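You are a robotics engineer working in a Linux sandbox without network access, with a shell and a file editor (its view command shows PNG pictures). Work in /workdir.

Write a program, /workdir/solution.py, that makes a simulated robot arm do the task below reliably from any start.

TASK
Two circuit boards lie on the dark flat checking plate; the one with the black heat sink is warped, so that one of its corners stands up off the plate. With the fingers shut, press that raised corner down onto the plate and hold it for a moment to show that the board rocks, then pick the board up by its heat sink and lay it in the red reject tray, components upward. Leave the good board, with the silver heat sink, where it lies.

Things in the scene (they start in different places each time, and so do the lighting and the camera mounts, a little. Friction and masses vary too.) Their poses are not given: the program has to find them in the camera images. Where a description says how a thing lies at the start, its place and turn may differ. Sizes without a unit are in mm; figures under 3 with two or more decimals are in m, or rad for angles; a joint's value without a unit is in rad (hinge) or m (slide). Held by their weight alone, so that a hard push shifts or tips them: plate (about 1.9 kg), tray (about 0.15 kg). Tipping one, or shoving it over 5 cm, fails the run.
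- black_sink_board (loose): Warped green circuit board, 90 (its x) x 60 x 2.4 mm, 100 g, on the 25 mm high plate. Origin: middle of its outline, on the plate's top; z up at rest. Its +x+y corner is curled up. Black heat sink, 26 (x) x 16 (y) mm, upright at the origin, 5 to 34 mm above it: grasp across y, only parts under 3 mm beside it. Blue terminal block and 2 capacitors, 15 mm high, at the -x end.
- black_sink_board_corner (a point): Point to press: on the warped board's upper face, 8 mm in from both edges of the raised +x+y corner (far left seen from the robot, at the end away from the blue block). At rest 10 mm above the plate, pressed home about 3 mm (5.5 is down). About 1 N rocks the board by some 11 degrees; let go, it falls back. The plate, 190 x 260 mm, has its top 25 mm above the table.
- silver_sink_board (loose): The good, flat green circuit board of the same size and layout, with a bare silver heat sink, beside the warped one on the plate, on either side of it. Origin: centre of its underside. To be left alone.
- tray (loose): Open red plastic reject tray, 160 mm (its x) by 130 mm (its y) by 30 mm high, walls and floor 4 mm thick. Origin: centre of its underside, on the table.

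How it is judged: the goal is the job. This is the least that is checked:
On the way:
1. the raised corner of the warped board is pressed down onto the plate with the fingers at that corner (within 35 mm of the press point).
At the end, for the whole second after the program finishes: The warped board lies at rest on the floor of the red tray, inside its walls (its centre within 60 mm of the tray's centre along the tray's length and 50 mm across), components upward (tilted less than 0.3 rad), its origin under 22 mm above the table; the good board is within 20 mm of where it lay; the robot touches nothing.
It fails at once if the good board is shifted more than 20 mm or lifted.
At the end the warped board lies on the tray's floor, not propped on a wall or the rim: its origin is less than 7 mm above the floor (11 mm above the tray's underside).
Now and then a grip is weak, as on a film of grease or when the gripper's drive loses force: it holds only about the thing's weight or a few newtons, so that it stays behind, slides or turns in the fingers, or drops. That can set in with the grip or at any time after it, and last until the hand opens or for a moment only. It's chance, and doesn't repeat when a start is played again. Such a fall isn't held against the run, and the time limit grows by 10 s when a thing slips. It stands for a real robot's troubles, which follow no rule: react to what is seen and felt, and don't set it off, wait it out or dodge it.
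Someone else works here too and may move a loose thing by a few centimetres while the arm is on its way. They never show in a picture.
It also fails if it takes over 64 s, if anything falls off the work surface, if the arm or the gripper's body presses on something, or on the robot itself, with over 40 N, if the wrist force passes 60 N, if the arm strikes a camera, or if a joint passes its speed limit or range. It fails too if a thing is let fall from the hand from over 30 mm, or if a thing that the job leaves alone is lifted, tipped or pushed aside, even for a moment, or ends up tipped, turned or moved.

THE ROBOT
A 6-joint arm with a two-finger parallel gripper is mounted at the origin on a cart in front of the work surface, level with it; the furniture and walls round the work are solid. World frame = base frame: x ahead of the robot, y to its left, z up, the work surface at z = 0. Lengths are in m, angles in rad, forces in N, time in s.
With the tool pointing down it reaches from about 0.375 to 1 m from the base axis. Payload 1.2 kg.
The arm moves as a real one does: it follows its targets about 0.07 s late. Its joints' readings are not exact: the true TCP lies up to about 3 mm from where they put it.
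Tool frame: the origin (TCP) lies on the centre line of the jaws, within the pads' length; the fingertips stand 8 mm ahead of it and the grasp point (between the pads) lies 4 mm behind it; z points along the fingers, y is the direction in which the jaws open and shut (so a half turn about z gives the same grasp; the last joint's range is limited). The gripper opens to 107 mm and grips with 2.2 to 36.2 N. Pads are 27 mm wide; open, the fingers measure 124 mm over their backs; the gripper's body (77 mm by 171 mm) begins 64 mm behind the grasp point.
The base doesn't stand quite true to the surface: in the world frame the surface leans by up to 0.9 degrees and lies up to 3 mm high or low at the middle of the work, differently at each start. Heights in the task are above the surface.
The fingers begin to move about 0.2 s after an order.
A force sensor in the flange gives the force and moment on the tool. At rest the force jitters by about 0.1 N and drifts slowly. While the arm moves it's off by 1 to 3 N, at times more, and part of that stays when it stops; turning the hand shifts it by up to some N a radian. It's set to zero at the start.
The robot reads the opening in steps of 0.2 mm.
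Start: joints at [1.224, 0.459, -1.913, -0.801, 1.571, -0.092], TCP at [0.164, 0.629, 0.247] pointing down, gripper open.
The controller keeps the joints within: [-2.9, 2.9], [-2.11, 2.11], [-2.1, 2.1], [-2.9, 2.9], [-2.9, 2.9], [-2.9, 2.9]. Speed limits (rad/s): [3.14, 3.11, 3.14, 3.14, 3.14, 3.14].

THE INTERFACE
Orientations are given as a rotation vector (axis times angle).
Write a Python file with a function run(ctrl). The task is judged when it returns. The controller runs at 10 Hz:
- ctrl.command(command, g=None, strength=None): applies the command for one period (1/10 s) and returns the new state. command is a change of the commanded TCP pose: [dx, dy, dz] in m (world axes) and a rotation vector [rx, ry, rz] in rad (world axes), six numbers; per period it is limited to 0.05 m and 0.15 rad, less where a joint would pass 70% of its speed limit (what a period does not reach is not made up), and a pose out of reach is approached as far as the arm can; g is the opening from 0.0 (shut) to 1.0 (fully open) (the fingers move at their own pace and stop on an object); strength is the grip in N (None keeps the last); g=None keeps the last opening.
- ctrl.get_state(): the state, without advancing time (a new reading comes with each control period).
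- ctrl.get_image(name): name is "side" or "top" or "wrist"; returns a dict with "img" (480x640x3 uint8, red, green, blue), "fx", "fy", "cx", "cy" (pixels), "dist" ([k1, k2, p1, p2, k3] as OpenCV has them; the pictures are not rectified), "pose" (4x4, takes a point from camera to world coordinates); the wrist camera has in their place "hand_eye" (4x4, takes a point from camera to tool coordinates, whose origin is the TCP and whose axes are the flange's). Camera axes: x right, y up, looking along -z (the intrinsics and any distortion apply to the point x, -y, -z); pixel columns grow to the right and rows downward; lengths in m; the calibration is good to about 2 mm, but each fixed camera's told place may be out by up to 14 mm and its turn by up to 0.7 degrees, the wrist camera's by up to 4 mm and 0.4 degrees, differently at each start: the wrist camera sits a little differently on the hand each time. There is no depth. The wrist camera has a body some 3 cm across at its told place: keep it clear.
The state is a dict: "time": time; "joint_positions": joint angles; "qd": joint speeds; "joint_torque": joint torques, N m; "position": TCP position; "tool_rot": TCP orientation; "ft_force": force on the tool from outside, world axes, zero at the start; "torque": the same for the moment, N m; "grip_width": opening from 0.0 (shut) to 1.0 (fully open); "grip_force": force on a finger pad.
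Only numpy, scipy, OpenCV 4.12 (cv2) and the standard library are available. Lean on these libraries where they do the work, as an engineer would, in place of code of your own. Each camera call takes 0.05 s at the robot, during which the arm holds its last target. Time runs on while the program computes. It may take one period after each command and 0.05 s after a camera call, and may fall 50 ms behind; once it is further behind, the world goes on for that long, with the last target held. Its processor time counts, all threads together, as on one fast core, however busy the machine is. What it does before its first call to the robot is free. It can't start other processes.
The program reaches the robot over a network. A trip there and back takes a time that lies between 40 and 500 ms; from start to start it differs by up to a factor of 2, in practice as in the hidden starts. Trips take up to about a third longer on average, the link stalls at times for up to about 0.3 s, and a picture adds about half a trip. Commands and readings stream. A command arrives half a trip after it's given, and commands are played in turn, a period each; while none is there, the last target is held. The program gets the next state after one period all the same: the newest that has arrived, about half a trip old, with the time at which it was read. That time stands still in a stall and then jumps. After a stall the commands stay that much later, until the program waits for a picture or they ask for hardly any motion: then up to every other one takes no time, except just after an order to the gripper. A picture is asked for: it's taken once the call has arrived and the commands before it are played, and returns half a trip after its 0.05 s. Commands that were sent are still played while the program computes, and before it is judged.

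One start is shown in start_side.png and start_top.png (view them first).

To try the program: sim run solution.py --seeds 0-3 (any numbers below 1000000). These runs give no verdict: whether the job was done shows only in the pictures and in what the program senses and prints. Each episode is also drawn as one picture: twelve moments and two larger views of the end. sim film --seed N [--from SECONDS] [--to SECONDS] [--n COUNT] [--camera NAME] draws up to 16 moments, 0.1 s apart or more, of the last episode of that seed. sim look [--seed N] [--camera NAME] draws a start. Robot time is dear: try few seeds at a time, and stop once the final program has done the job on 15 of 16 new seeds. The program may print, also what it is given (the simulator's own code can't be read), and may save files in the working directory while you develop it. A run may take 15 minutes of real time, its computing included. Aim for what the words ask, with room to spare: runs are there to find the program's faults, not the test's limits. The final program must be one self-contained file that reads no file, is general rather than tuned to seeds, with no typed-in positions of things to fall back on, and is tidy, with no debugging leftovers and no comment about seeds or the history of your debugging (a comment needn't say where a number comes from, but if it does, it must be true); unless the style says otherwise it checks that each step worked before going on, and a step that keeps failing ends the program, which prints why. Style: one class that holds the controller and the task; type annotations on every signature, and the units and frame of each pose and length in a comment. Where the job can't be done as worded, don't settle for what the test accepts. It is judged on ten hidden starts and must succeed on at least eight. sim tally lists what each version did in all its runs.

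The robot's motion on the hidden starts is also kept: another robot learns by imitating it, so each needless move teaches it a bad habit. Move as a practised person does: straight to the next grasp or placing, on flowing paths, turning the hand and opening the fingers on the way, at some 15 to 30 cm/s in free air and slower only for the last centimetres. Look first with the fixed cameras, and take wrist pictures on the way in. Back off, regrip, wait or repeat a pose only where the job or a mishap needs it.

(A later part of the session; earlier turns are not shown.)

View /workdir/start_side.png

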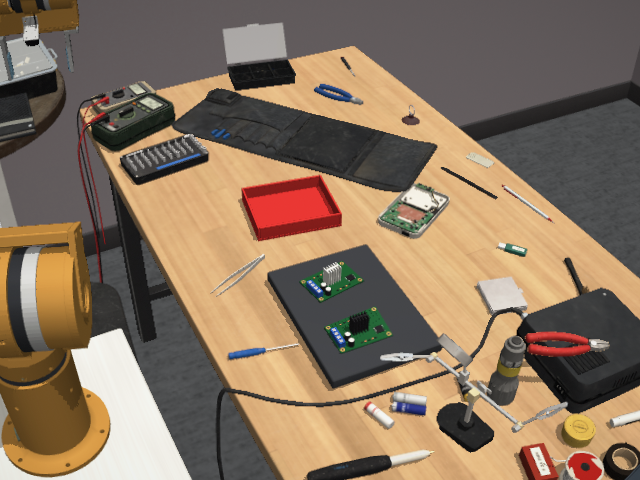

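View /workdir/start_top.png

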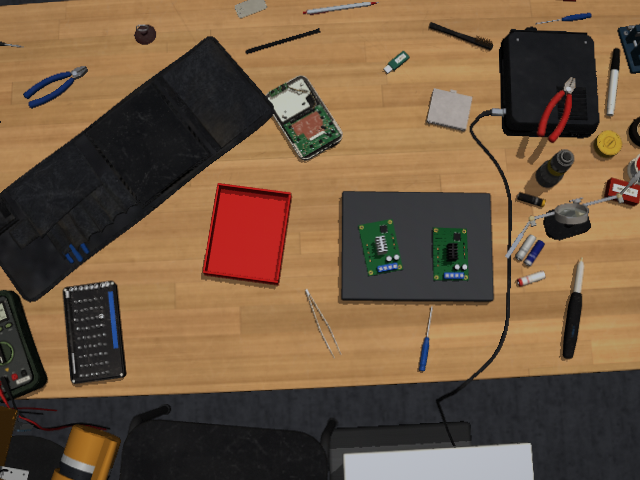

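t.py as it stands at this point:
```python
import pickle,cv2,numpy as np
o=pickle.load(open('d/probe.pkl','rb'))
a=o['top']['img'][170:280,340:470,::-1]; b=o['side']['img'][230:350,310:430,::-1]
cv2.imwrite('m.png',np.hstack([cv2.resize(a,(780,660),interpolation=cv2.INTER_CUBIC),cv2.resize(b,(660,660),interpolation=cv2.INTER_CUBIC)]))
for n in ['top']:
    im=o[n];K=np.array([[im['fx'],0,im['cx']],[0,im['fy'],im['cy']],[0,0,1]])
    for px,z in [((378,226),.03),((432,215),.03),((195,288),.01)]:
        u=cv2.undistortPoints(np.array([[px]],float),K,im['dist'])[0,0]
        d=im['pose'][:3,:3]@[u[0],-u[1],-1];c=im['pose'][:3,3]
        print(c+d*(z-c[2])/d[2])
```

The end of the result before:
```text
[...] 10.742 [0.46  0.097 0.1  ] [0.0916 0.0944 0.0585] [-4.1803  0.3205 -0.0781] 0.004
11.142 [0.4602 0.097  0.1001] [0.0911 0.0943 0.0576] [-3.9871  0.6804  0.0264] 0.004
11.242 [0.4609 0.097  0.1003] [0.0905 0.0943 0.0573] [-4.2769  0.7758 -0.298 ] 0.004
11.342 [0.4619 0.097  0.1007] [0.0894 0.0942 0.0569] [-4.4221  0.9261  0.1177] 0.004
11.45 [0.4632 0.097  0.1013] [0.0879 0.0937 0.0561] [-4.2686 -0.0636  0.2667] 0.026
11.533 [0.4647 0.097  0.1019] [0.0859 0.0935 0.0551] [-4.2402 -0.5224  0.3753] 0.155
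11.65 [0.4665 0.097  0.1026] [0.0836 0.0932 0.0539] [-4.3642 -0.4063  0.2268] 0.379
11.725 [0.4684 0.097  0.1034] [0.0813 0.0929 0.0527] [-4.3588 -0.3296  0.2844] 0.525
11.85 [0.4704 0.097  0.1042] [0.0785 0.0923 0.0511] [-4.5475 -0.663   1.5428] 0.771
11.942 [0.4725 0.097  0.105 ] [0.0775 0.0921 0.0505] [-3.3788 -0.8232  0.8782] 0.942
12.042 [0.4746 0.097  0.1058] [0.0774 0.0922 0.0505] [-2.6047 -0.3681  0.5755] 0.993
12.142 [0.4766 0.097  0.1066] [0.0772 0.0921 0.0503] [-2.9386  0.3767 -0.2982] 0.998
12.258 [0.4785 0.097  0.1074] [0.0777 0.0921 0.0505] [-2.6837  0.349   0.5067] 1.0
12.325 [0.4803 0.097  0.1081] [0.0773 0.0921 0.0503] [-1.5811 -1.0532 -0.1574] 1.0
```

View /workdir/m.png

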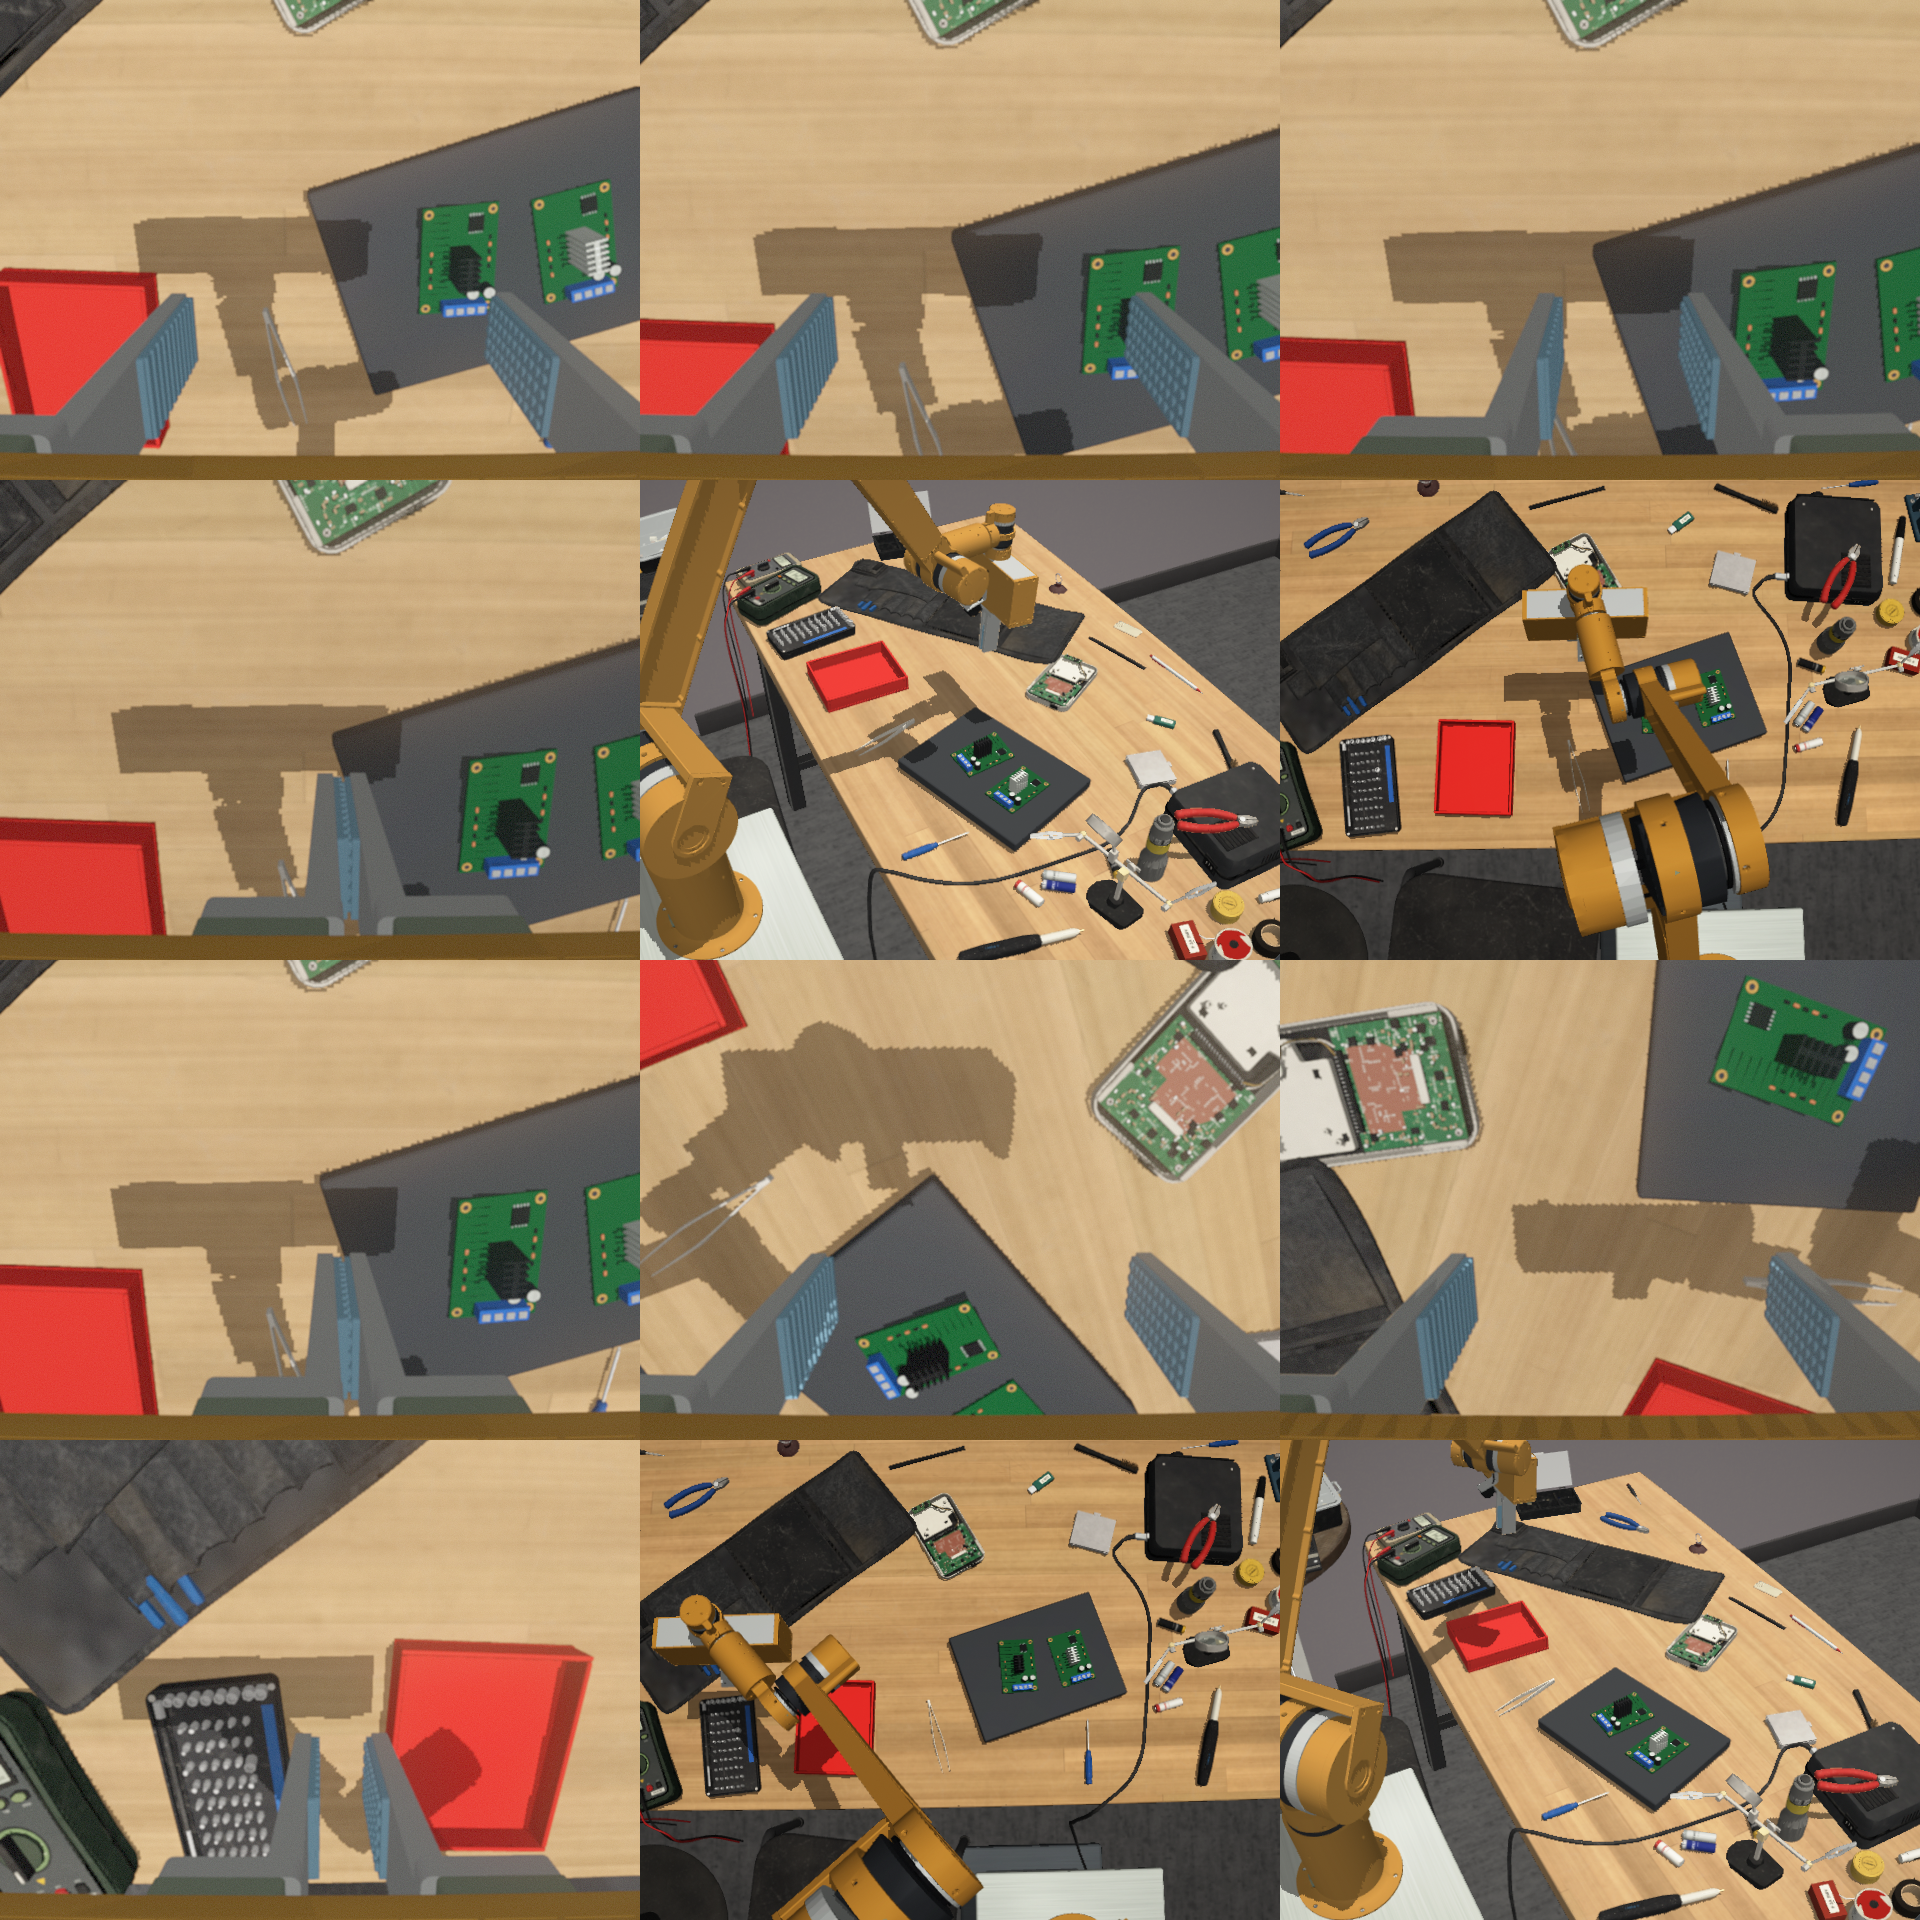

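```bash
cd /workdir; python -c "
import pickle,cv2,numpy as np
l,p=pickle.load(open('d/probe2.pkl','rb'))
np.set_printoptions(precision=3,suppress=True,linewidth=170)
for q,s in l[::3]: print(round(s['time'],2),q,s['position'],round(np.hypot(*s['position'][:2]),3),s['joint_positions'],s['tool_rot'])
"
```

View /workdir/pics/film_2_1.png

```text
0.6 [0.164 0.628 0.246] [0.164 0.629 0.246] 0.65 [ 1.224  0.459 -1.913 -0.8    1.571 -0.092] [ 2.485  1.921 -0.002]
0.91 [0.174 0.612 0.244] [0.165 0.627 0.245] 0.648 [ 1.22   0.457 -1.919 -0.804  1.571 -0.089] [ 2.491  1.913 -0.001]
1.21 [0.192 0.581 0.239] [0.175 0.61  0.244] 0.635 [ 1.197  0.441 -1.956 -0.826  1.571 -0.073] [ 2.529  1.863 -0.   ]
1.5 [0.219 0.538 0.233] [0.194 0.579 0.239] 0.611 [ 1.149  0.414 -2.024 -0.867  1.571 -0.043] [-2.6   -1.764 -0.   ]
1.82 [0.251 0.485 0.225] [0.225 0.538 0.236] 0.583 [ 1.072  0.381 -2.098 -0.909  1.57  -0.004] [2.698 1.61  0.001]
2.12 [0.287 0.425 0.217] [0.271 0.507 0.24 ] 0.575 [ 0.976  0.364 -2.098 -0.87   1.569  0.037] [ 2.791  1.416 -0.027]
2.42 [0.324 0.363 0.208] [0.32  0.47  0.243] 0.569 [ 0.869  0.35  -2.098 -0.837  1.569  0.074] [ 2.878  1.208 -0.054]
2.72 [0.362 0.3   0.199] [0.371 0.424 0.244] 0.563 [ 0.746  0.341 -2.098 -0.812  1.569  0.106] [ 2.957  0.98  -0.079]
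3.0 [0.398 0.241 0.191] [0.417 0.375 0.243] 0.561 [ 0.626  0.34  -2.098 -0.801  1.569  0.132] [ 3.019  0.762 -0.096]
3.31 [0.43  0.188 0.183] [0.458 0.323 0.24 ] 0.561 [ 0.506  0.347 -2.098 -0.8    1.57   0.154] [ 3.067  0.546 -0.108]
3.61 [0.456 0.144 0.177] [0.493 0.271 0.234] 0.563 [ 0.396  0.361 -2.098 -0.812  1.572  0.174] [ 3.1    0.344 -0.114]
3.92 [0.475 0.113 0.172] [0.518 0.226 0.225] 0.565 [ 0.304  0.378 -2.098 -0.825  1.573  0.193] [ 3.117  0.174 -0.123]
4.21 [0.484 0.098 0.17 ] [0.536 0.197 0.22 ] 0.571 [ 0.246  0.395 -2.089 -0.832  1.575  0.206] [ 3.124  0.061 -0.126]
4.51 [0.485 0.097 0.17 ] [0.545 0.182 0.219] 0.575 [ 0.217  0.403 -2.082 -0.834  1.575  0.214] [ 3.126  0.004 -0.125]
5.18 [0.485 0.097 0.163] [0.546 0.181 0.219] 0.575 [ 0.215  0.404 -2.081 -0.834  1.576  0.214] [ 3.127  0.    -0.124]
5.46 [0.485 0.097 0.107] [0.547 0.182 0.207] 0.577 [ 0.215  0.426 -2.092 -0.874  1.576  0.214] [ 3.129  0.    -0.114]
5.78 [0.485 0.097 0.1  ] [0.557 0.185 0.154] 0.587 [ 0.216  0.539 -2.098 -0.976  1.576  0.216] [ 3.124 -0.001 -0.139]
6.41 [0.485 0.097 0.095] [0.559 0.185 0.154] 0.588 [ 0.217  0.541 -2.098 -0.985  1.575  0.216] [ 3.125  0.    -0.129]
6.72 [0.485 0.097 0.08 ] [0.561 0.186 0.144] 0.591 [ 0.217  0.563 -2.098 -1.006  1.575  0.217] [ 3.125  0.    -0.13 ]
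7.0 [0.485 0.097 0.08 ] [0.561 0.186 0.132] 0.592 [ 0.217  0.587 -2.098 -1.024  1.575  0.217] [ 3.123  0.    -0.14 ]
7.32 [0.485 0.097 0.08 ] [0.562 0.186 0.134] 0.592 [ 0.217  0.584 -2.098 -1.024  1.575  0.217] [ 3.124  0.    -0.135]
7.92 [0.496 0.107 0.095] [0.562 0.186 0.134] 0.592 [ 0.217  0.584 -2.098 -1.024  1.575  0.217] [ 3.124  0.    -0.135]
8.27 [0.5  0.11 0.1 ] [0.562 0.195 0.144] 0.595 [ 0.231  0.566 -2.069 -0.953  1.576  0.231] [ 3.116  0.001 -0.172]
8.53 [0.5  0.11 0.1 ] [0.572 0.199 0.151] 0.605 [ 0.233  0.564 -2.046 -0.943  1.576  0.232] [ 3.121  0.001 -0.148]
8.87 [0.5  0.11 0.1 ] [0.574 0.199 0.152] 0.608 [ 0.233  0.565 -2.041 -0.943  1.576  0.232] [ 3.123  0.001 -0.142]
10.15 [0.49  0.107 0.1  ] [0.575 0.199 0.153] 0.609 [ 0.233  0.565 -2.04  -0.943  1.576  0.232] [ 3.123  0.    -0.14 ]
10.42 [0.46  0.097 0.1  ] [0.56  0.194 0.151] 0.593 [ 0.231  0.55  -2.08  -0.962  1.576  0.231] [ 3.121 -0.    -0.149]
10.74 [0.46  0.097 0.1  ] [0.552 0.191 0.158] 0.584 [ 0.229  0.527 -2.098 -0.957  1.575  0.229] [ 3.12  -0.    -0.149]
11.34 [0.462 0.097 0.101] [0.551 0.191 0.158] 0.583 [ 0.229  0.528 -2.098 -0.956  1.574  0.223] [ 3.119  0.01  -0.152]
11.65 [0.466 0.097 0.103] [0.55  0.19  0.156] 0.582 [ 0.232  0.529 -2.098 -0.951  1.565  0.129] [ 3.109  0.161 -0.159]
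11.94 [0.473 0.097 0.105] [0.55  0.189 0.155] 0.582 [ 0.238  0.531 -2.095 -0.945  1.544 -0.08 ] [ 3.062  0.493 -0.167]
12.26 [0.479 0.097 0.107] [0.556 0.189 0.158] 0.587 [ 0.245  0.534 -2.085 -0.949  1.516 -0.377] [ 2.94   0.949 -0.158]
12.56 [0.483 0.097 0.109] [0.562 0.189 0.16 ] 0.593 [ 0.25   0.537 -2.08  -0.965  1.495 -0.656] [ 2.767  1.353 -0.145]
12.82 [0.485 0.097 0.11 ] [0.566 0.189 0.162] 0.597 [ 0.252  0.539 -2.079 -0.982  1.483 -0.849] [ 2.617  1.613 -0.135]
13.16 [0.485 0.097 0.11 ] [0.571 0.19  0.164] 0.602 [ 0.253  0.54  -2.074 -0.992  1.479 -0.944] [ 2.534  1.733 -0.121]
13.81 [0.485 0.097 0.11 ] [0.575 0.191 0.167] 0.605 [ 0.254  0.54  -2.067 -0.993  1.479 -0.945] [ 2.532  1.733 -0.111]
14.12 [0.485 0.097 0.11 ] [0.575 0.191 0.167] 0.606 [ 0.254  0.54  -2.065 -0.989  1.48  -0.914] [ 2.558  1.694 -0.112]
14.38 [0.485 0.097 0.11 ] [0.575 0.192 0.166] 0.606 [ 0.253  0.54  -2.06  -0.974  1.484 -0.822] [ 2.637  1.575 -0.118]
14.67 [0.485 0.097 0.11 ] [0.574 0.191 0.166] 0.606 [ 0.249  0.54  -2.052 -0.953  1.494 -0.666] [ 2.759  1.364 -0.127]
15.02 [0.485 0.097 0.11 ] [0.574 0.192 0.166] 0.606 [ 0.243  0.539 -2.041 -0.924  1.513 -0.418] [ 2.92   1.005 -0.138]
15.32 [0.485 0.097 0.11 ] [0.574 0.191 0.166] 0.606 [ 0.235  0.538 -2.033 -0.904  1.536 -0.163] [ 3.038  0.615 -0.148]
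15.62 [0.485 0.097 0.11 ] [0.574 0.191 0.166] 0.606 [ 0.225  0.538 -2.03  -0.895  1.563  0.111] [ 3.108  0.179 -0.155]
15.91 [0.485 0.097 0.11 ] [0.575 0.192 0.166] 0.606 [ 0.216  0.537 -2.032 -0.897  1.59   0.375] [ 3.116 -0.25  -0.159]
16.21 [0.485 0.097 0.11 ] [0.575 0.192 0.166] 0.606 [ 0.207  0.537 -2.04  -0.913  1.616  0.647] [-3.058  0.688  0.161]
16.52 [0.485 0.097 0.11 ] [0.575 0.192 0.166] 0.606 [ 0.199  0.536 -2.052 -0.94   1.638  0.911] [-2.924  1.091  0.158]
16.8 [0.485 0.097 0.11 ] [0.575 0.192 0.166] 0.606 [ 0.194  0.536 -2.063 -0.966  1.651  1.107] [-2.791  1.374  0.153]
17.12 [0.485 0.097 0.11 ] [0.575 0.192 0.166] 0.606 [ 0.191  0.536 -2.074 -0.991  1.661  1.278] [-2.654  1.607  0.148]
17.4 [0.485 0.097 0.11 ] [0.575 0.191 0.167] 0.606 [ 0.19   0.536 -2.08  -1.006  1.665  1.367] [-2.576  1.723  0.145]
17.68 [0.485 0.097 0.11 ] [0.575 0.191 0.166] 0.606 [ 0.189  0.536 -2.082 -1.01   1.666  1.387] [-2.557  1.749  0.145]
18.35 [0.479 0.116 0.111] [0.575 0.191 0.167] 0.606 [ 0.189  0.536 -2.082 -1.01   1.666  1.385] [-2.559  1.746  0.144]
18.66 [0.464 0.165 0.112] [0.567 0.216 0.167] 0.607 [ 0.233  0.535 -2.075 -0.997  1.664  1.333] [-2.643  1.623  0.148]
18.96 [0.445 0.23  0.114] [0.553 0.264 0.17 ] 0.613 [ 0.317  0.537 -2.052 -0.969  1.659  1.235] [-2.786  1.381  0.15 ]
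19.26 [0.423 0.3   0.116] [0.532 0.33  0.172] 0.627 [ 0.432  0.549 -2.004 -0.922  1.651  1.096] [-2.95   1.021  0.155]
19.53 [0.405 0.361 0.118] [0.513 0.394 0.174] 0.647 [ 0.539  0.57  -1.939 -0.868  1.642  0.958] [-3.064  0.656  0.157]
19.84 [0.393 0.401 0.12 ] [0.494 0.457 0.176] 0.673 [ 0.639  0.6   -1.858 -0.807  1.631  0.818] [ 3.117 -0.283 -0.157]
20.12 [0.39 0.41 0.12] [0.482 0.495 0.177] 0.691 [ 0.696  0.623 -1.8   -0.767  1.624  0.73 ] [ 3.121 -0.056 -0.155]
20.45 [0.39 0.41 0.12] [0.479 0.504 0.177] 0.696 [ 0.709  0.63  -1.785 -0.756  1.621  0.706] [ 3.119  0.001 -0.156]
```

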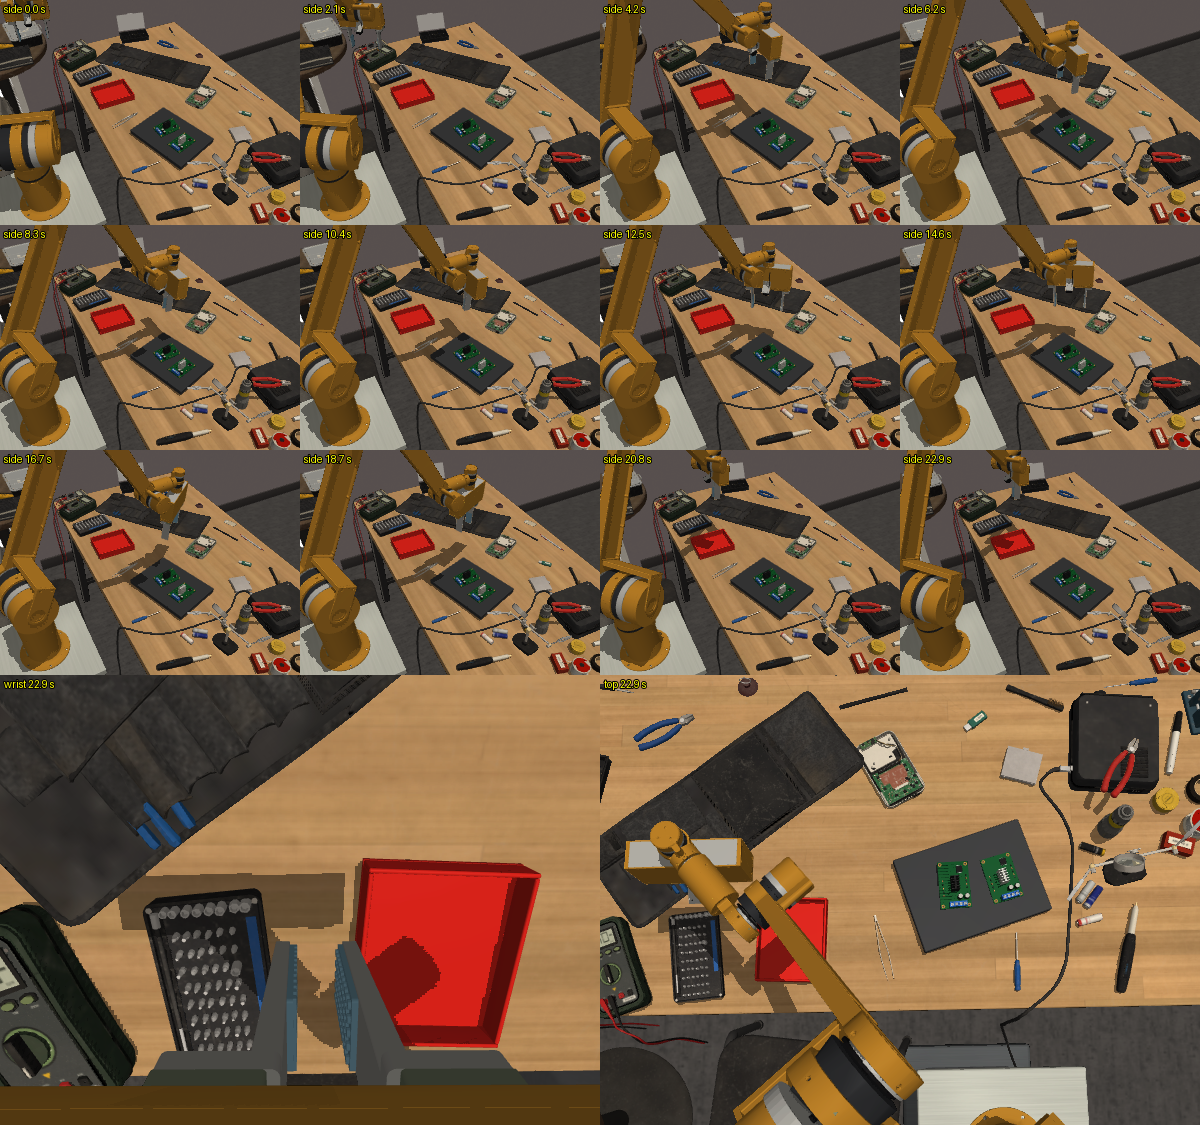

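```bash
cd /workdir; cat > kin.py <<'E'
import pickle,numpy as np
from scipy.spatial.transform import Rotation as R
from scipy.optimize import least_squares
import itertools
l,p=pickle.load(open('d/probe2.pkl','rb'))
Q=np.array([s['joint_positions'] for _,s in l]);P=np.array([s['position'] for _,s in l]);RR=R.from_rotvec([s['tool_rot'] for _,s in l])
np.set_printoptions(precision=4,suppress=True,linewidth=170)
def rots(Q,s5,s6):
    r1=R.from_euler('z',Q[:,0]);r2=r1*R.from_euler('y',Q[:,1]);r3=r2*R.from_euler('y',-Q[:,2]);r4=r3*R.from_euler('y',Q[:,3])
    r5=r4*R.from_euler('z',s5*Q[:,4]);r6=r5*R.from_euler('y',s6*Q[:,5]);return r1,r2,r3,r4,r5,r6
for s5,s6 in itertools.product([1,-1],[1,-1]):
    r=rots(Q,s5,s6);d=r[5].inv()*RR;m=d.mean();print(s5,s6,(m.inv()*d).magnitude().max(),m.as_matrix().round(3).tolist())
    if (m.inv()*d).magnitude().max()<.01:
        M=[x.as_matrix() for x in r]
        A=np.stack([np.tile([0,0,1.],(len(Q),1)),M[0][:,:,0],M[0][:,:,1],M[1][:,:,2],M[2][:,:,2],M[3][:,:,2],M[4][:,:,1]],-1).reshape(-1,7)
        x=np.linalg.lstsq(A,P.ravel(),rcond=None)[0];print(x,np.abs(A@x-P.ravel()).max())
E
python kin.py
```

```text
1 1 2.375306626079399 [[-0.388, -0.922, 0.0], [-0.0, -0.0, -1.0], [0.922, -0.388, -0.0]]
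1 -1 1.633575382693726e-15 [[-0.0, -1.0, -0.0], [0.0, 0.0, -1.0], [1.0, -0.0, 0.0]]
[ 0.2636  0.      0.06    0.5184  0.3792  0.1538 -0.2098] 1.1102230246251565e-15
-1 1 0.14484288535539178 [[0.0, 1.0, 0.002], [0.051, -0.002, 0.999], [0.999, 0.0, -0.051]]
-1 -1 2.378015566296312 [[0.388, 0.922, -0.01], [0.002, 0.01, 1.0], [0.922, -0.388, 0.002]]
```

```bash
cd /workdir; mkdir -p d/s; cat > snap.py <<'E'
import pickle,hashlib
def run(ctrl):
    out={n:ctrl.get_image(n) for n in ['top','side','wrist']}
    out['state']=ctrl.get_state()
    h=hashlib.md5(out['top']['pose'].tobytes()).hexdigest()[:6]
    print(h,out['state']['time'])
    pickle.dump(out,open(f'd/s/{h}.pkl','wb'))
E
sim run snap.py --seeds 0-19 | grep -v -e peaks -e printed -e drawn | paste - -
cat > t.py <<'E'
import pickle,cv2,numpy as np,glob
def plane(im,px,z):
    K=np.array([[im['fx'],0,im['cx']],[0,im['fy'],im['cy']],[0,0,1]])
    u=cv2.undistortPoints(np.array(px,float).reshape(-1,1,2),K,im['dist'])[:,0]
    d=np.c_[u[:,0],-u[:,1],-np.ones(len(u))]@im['pose'][:3,:3].T;c=im['pose'][:3,3]
    return c+d*((z-c[2])/d[:,2:])
for f in sorted(glob.glob('d/s/*')):
    im=pickle.load(open(f,'rb'))['top'];h=cv2.cvtColor(im['img'],cv2.COLOR_RGB2HSV)
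    s=f[4:10]
    for m,z,a in [(cv2.inRange(h,(50,110,25),(85,255,255)),.028,600),(cv2.inRange(h,(0,170,50),(5,255,255))|cv2.inRange(h,(172,170,50),(180,255,255)),.03,3000)]:
        for c in cv2.findContours(m,cv2.RETR_EXTERNAL,cv2.CHAIN_APPROX_NONE)[0]:
            if cv2.contourArea(c)>a:
                (x,y),(w,hh),an=cv2.minAreaRect((plane(im,c,z)[:,:2]*1000).astype('f4'))
                if w<hh: w,hh,an=hh,w,an-90
                s+=f' | {x:.0f},{y:.0f} r{np.hypot(x,y):.0f} {w:.0f}x{hh:.0f} a{an:.0f}'
    print(s)
E
python t.py
```

```text
seed 0: ran (2.55 s)	    ffe59b 1.0917
seed 1: ran (2.4 s, 0.1 s of it while the program computed)	    959fc7 1.0083
seed 2: ran (2.68 s)	    72e55c 1.2417
seed 3: ran (2.58 s, 0.05 s of it while the program computed)	    6c6fd3 1.175
seed 4: ran (2.45 s)	    b886f5 1.05
seed 5: ran (2.71 s)	    94e49f 1.2833
seed 6: ran (2.73 s)	    e63adc 1.2917
seed 7: ran (2.24 s)	    51e8ca 0.85
seed 8: ran (2.84 s)	    3485ba 1.4083
seed 9: ran (2.32 s)	    cb23a1 0.9167
seed 10: ran (2.33 s)	    c4f831 0.9083
seed 11: ran (2.25 s)	    3a5188 0.8667
seed 12: ran (2.22 s)	    c28f68 0.8083
seed 13: ran (2.43 s)	    c9b1ce 1.0333
seed 14: ran (2.7 s)	    af08e9 1.275
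seed 15: ran (2.56 s)	    ac2e9a 1.1167
seed 16: ran (2.69 s)	    698fef 1.2583
seed 17: ran (2.53 s)	    ff930d 1.1167
seed 18: ran (2.24 s)	    78aab5 0.8667
seed 19: ran (2.45 s)	    7bedb0 0.9917
20 run	
3485ba | 476,190 r513 90x60 a2 | 478,98 r488 92x60 a-11 | 440,417 r607 162x133 a-3
3a5188 | 475,91 r483 92x60 a-15 | 487,-21 r488 90x61 a7 | 351,410 r540 159x133 a-8
51e8ca | 462,-39 r464 90x60 a-4 | 509,84 r516 93x59 a1 | 361,306 r473 161x130 a8
698fef | 509,216 r553 92x60 a50 | 538,93 r546 91x61 a50 | 431,403 r590 163x131 a8
6c6fd3 | 494,-43 r496 92x60 a6 | 511,94 r520 90x60 a26 | 382,369 r531 160x132 a-8
72e55c | 469,134 r488 91x61 a19 | 532,15 r533 92x61 a18 | 402,343 r529 161x133 a-10
78aab5 | 548,-50 r550 90x60 a-32 | 574,69 r578 92x59 a-14 | 510,410 r654 163x133 a2
7bedb0 | 484,-32 r485 90x59 a-14 | 536,81 r542 91x60 a-46 | 374,375 r530 160x129 a1
94e49f | 558,94 r566 89x60 a1 | 566,-14 r566 92x59 a-12 | 412,373 r556 159x131 a-11
959fc7 | 487,98 r497 91x60 a3 | 499,7 r499 89x60 a16 | 388,408 r563 160x132 a-2
ac2e9a | 507,-0 r507 89x59 a-10 | 586,79 r591 91x59 a-27 | 371,281 r466 160x130 a-3
af08e9 | 527,216 r570 93x61 a5 | 571,126 r584 91x60 a17 | 441,407 r600 163x132 a6
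b886f5 | 445,131 r463 88x59 a-2 | 472,8 r472 91x59 a-18 | 386,351 r522 159x131 a-9
c28f68 | 453,-44 r455 90x59 a-1 | 471,50 r473 91x59 a12 | 416,416 r588 161x133 a-9
c4f831 | 503,-23 r503 91x58 a-3 | 567,74 r572 89x59 a-39 | 495,428 r654 163x132 a7
c9b1ce | 568,7 r568 90x60 a1 | 590,125 r603 92x59 a3 | 508,430 r666 164x134 a3
cb23a1 | 518,157 r542 90x60 a18 | 533,51 r535 92x59 a-10 | 441,396 r592 162x130 a9
e63adc | 514,52 r517 90x58 a22 | 538,186 r570 89x59 a20 | 506,402 r646 163x134 a-4
ff930d | 448,4 r448 89x59 a-20 | 459,118 r474 90x59 a-16 | 424,331 r538 161x130 a2
ffe59b | 464,188 r500 90x60 a-13 | 506,86 r513 92x60 a1 | 508,420 r659 164x134 a5
```

```bash
cd /workdir; cat > t2.py <<'E'
import numpy as np
from scipy.spatial.transform import Rotation as R
def ik(p,M,flip=1):
    z=M[:,2];w=p-.2098*z
    q1=np.arctan2(w[1],w[0])-np.arcsin(.06/np.hypot(*w[:2]))
    ax=np.array([-np.sin(q1),np.cos(q1),0]);l=flip*np.cross(z,ax);l/=np.linalg.norm(l)
    w4=w-.1538*l;r=w4@[np.cos(q1),np.sin(q1),0];d=np.hypot(r,w4[2]-.2636)
    return -np.arccos((d*d-.5184**2-.3792**2)/2/.5184/.3792)
def rot(y,t): return (R.from_euler('z',y)*R.from_euler('y',t)*R.from_euler('x',np.pi)).as_matrix()
print(ik(np.array([.164,.629,.246]),rot(1.316,0)))
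for x,y,a in [(476,190,2),(478,98,-11),(462,-39,-4),(509,216,50),(538,93,50),(548,-50,-32),(536,81,-46),(445,131,-2),(453,-44,-1),(567,74,-39),(448,4,-20),(459,118,-16),(464,188,-13),(430,100,-30),(430,0,-40),(430,0,40),(361,306,8),(361,306,30),(371,281,-3)]:
    print(x,y,a,[next((t for t in range(80) if ik(np.array([x/1e3,y/1e3,z]),rot(np.radians(a),np.radians(t)))>-2.07),None) for z in(.03,.05,.15)])
E
python t2.py
```

```text
-1.9134472638617575
476 190 2 [30, 30, 25]
478 98 -11 [36, 36, 31]
462 -39 -4 [40, 39, 35]
509 216 50 [22, 22, 17]
538 93 50 [27, 27, 22]
548 -50 -32 [22, 22, 18]
536 81 -46 [33, 33, 28]
445 131 -2 [41, 40, 36]
453 -44 -1 [42, 41, 37]
567 74 -39 [21, 20, 16]
448 4 -20 [45, 44, 40]
459 118 -16 [41, 41, 36]
464 188 -13 [36, 36, 31]
430 100 -30 [53, 53, 49]
430 0 -40 [55, 55, 50]
430 0 40 [57, 56, 52]
361 306 8 [42, 41, 37]
361 306 30 [38, 37, 33]
371 281 -3 [46, 46, 41]
```

```bash
cd /workdir; python -c "
import pickle,cv2,numpy as np
l,p=pickle.load(open('d/probe2.pkl','rb'))
a=p[8][1]['img'][200:380,430:610,::-1];b=p[10][1]['img'][0:180,420:620,::-1];c=p[9][1]['img'][300:480,200:380,::-1]
cv2.imwrite('m.png',np.hstack([cv2.resize(x,None,fx=3.5,fy=3.5,interpolation=cv2.INTER_CUBIC) for x in (a,b,c)]))
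o=pickle.load(open('d/s/ffe59b.pkl','rb'))
cv2.imwrite('m2.png',np.hstack([cv2.resize(x,None,fx=4,fy=4,interpolation=cv2.INTER_CUBIC) for x in (o['top']['img'][100:300,460:640,::-1],o['side']['img'][280:480,360:580,::-1])]))
"
```

View /workdir/m.png

View /workdir/m2.png

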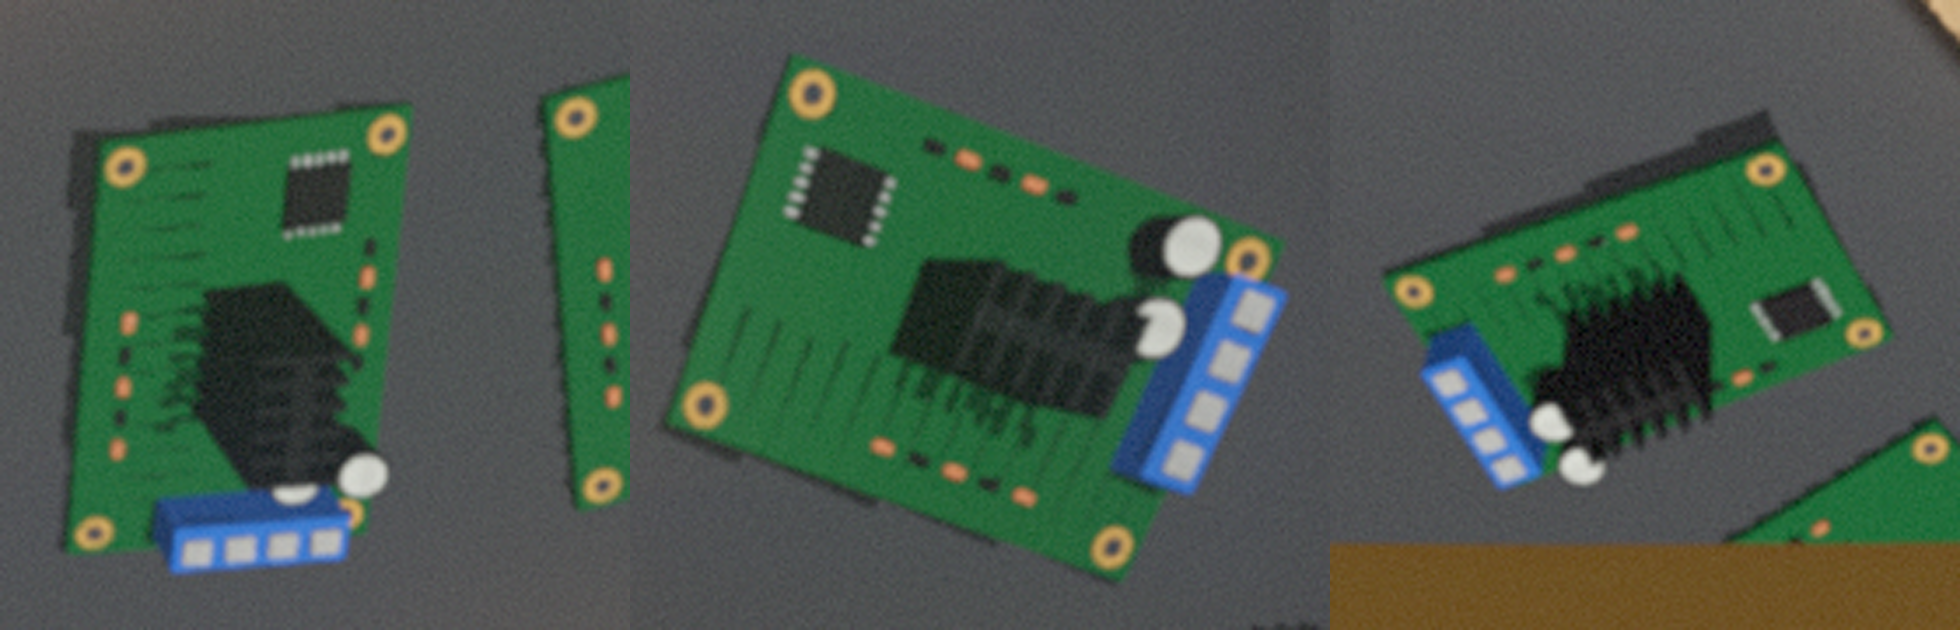

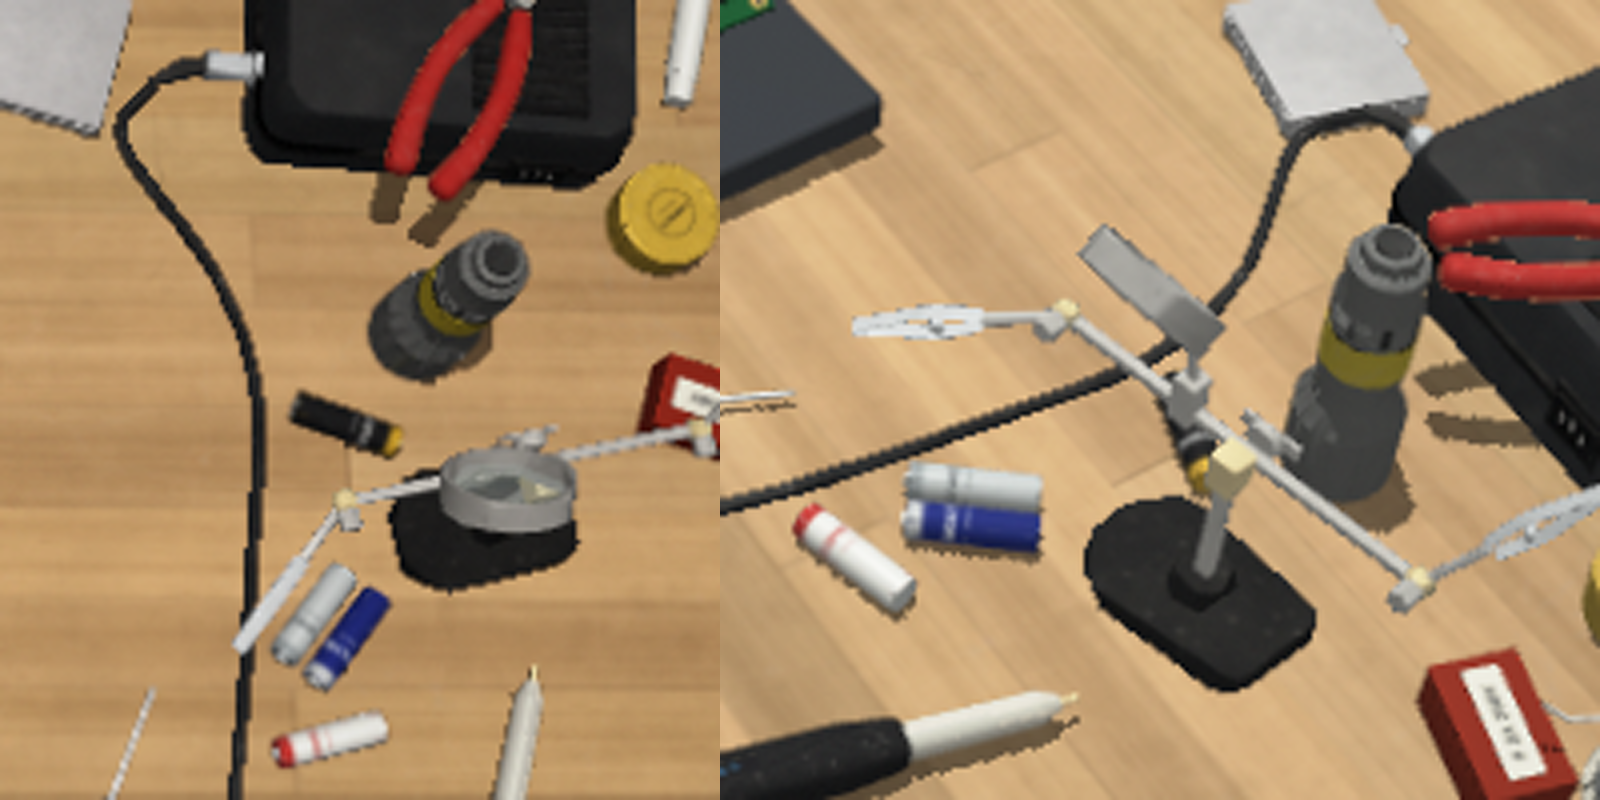

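```bash
cd /workdir; cat > t.py <<'E'
import pickle,cv2,numpy as np
from scipy.spatial.transform import Rotation as R
from scipy.optimize import least_squares
np.set_printoptions(precision=1,suppress=True,linewidth=150)
def ray(im,px,T):
    K=np.array([[im['fx'],0,im['cx']],[0,im['fy'],im['cy']],[0,0,1]])
    u=cv2.undistortPoints(np.array(px,float).reshape(-1,1,2),K,im['dist'])[0,0]
    d=T[:3,:3]@[u[0],-u[1],-1];return T[:3,3],d/np.linalg.norm(d)
def tri(rs):
    A=[np.eye(3)-np.outer(d,d) for c,d in rs];return np.linalg.solve(sum(A),sum(a@c for a,(c,d) in zip(A,rs)))
o=pickle.load(open('d/s/ffe59b.pkl','rb'))
for n,a,b in [('tip',(240,648),(853,326)),('joint',(345,498),(1067,310)),('bottle',(495,262),(1393,243)),('lens',(508,480),(1150,285))]:
    print(n,1e3*tri([ray(o['top'],(460+a[0]/4,100+a[1]/4),o['top']['pose']),ray(o['side'],(360+(b[0]-720)/4,280+b[1]/4),o['side']['pose'])]))
l,p=pickle.load(open('d/probe2.pkl','rb'))
obs=[]
for i in (2,3,4,5,8,9,10):
    n,im,s=p[i];T=np.eye(4);T[:3,:3]=R.from_rotvec(s['tool_rot']).as_matrix();T[:3,3]=s['position'];T=T@im['hand_eye']
    h=cv2.cvtColor(im['img'],cv2.COLOR_RGB2HSV)
    m=cv2.inRange(h,(15,70,120),(30,255,255))
    for c in cv2.findContours(m,cv2.RETR_EXTERNAL,cv2.CHAIN_APPROX_NONE)[0]:
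        if 40<cv2.contourArea(c)<300:
            M=cv2.moments(c);px=M['m10']/M['m00'],M['m01']/M['m00'];c0,d=ray(im,px,T);w=c0+d*(.03-c0[2])/d[2]
            obs.append((i,c0,d,w))
    if i==10: print(h[26,472],h[23,472],h[60,480],h[80,530])
pts={}
for k,(x,y) in dict(pp=(526,125),pm=(529,75),mp=(446,121),mm=(449,71),gpp=(531,42),gmp=(454,20),gpm=(545,-6)).items():
    rs=[(c,d) for i,c,d,w in obs if np.hypot(w[0]*1e3-x,w[1]*1e3-y)<17]
    if len(rs)>1: pts[k]=1e3*tri(rs);print(k,len(rs),pts[k])
for a in pts:
    print(a,np.array([np.linalg.norm(pts[a]-pts[b]) for b in pts]))
for i,c,d,w in obs: print(i,w*1e3)
E
python t.py
```

```text
tip [ 456.3 -130.4   58.9]
joint [ 517.1 -174.    75.1]
bottle [ 609.7 -232.8  112.7]
lens [ 509.8 -221.8  138.5]
[99 42 86] [ 18 114 164] [76 55 51] [63 77 33]
2 [368.1 468.7  30. ]
2 [457.2 105.1  30. ]
2 [466.3   3.6  30. ]
2 [535.5 108.6  30. ]
2 [540.6  60.6  30. ]
2 [543.7  25.8  30. ]
2 [557.3 -22.3  30. ]
3 [356.8 100.   30. ]
3 [355.5  38.4  30. ]
3 [359.3 386.9  30. ]
3 [354.5 -22.9  30. ]
3 [457.2 105.2  30. ]
3 [466.4   3.7  30. ]
3 [534.5 108.2  30. ]
3 [540.8  60.6  30. ]
3 [543.9  26.   30. ]
4 [379.   53.1  30. ]
4 [378.1  -8.5  30. ]
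4 [382.8 373.5  30. ]
4 [410.  233.3  30. ]
4 [415.4 223.2  30. ]
4 [421.9 -23.2  30. ]
4 [466.4   3.7  30. ]
4 [534.1 107.8  30. ]
4 [540.7  60.7  30. ]
4 [543.8  26.1  30. ]
5 [457.3 105.3  30. ]
5 [466.4   3.7  30. ]
5 [534.  107.8  30. ]
5 [540.8  60.7  30. ]
5 [543.9  26.   30. ]
8 [340.1 104.   30. ]
8 [338.3  37.3  30. ]
8 [343.9 395.6  30. ]
8 [337.1 -24.9  30. ]
8 [373.1 176.   30. ]
8 [418.4 225.2  30. ]
8 [457.3 105.3  30. ]
8 [466.4   3.7  30. ]
8 [534.8 107.9  30. ]
8 [540.7  60.8  30. ]
8 [543.9  26.1  30. ]
9 [542.3  23.   30. ]
9 [539.4  57.8  30. ]
9 [456.  102.5  30. ]
9 [534.5 103.1  30. ]
10 [405.8 364.1  30. ]
10 [344.8 342.4  30. ]
10 [695.9 472.3  30. ]
10 [285.5 320.7  30. ]
10 [460.9 104.6  30. ]
10 [538.7 109.7  30. ]
10 [464.4  54.1  30. ]
10 [544.  60.  30.]
```

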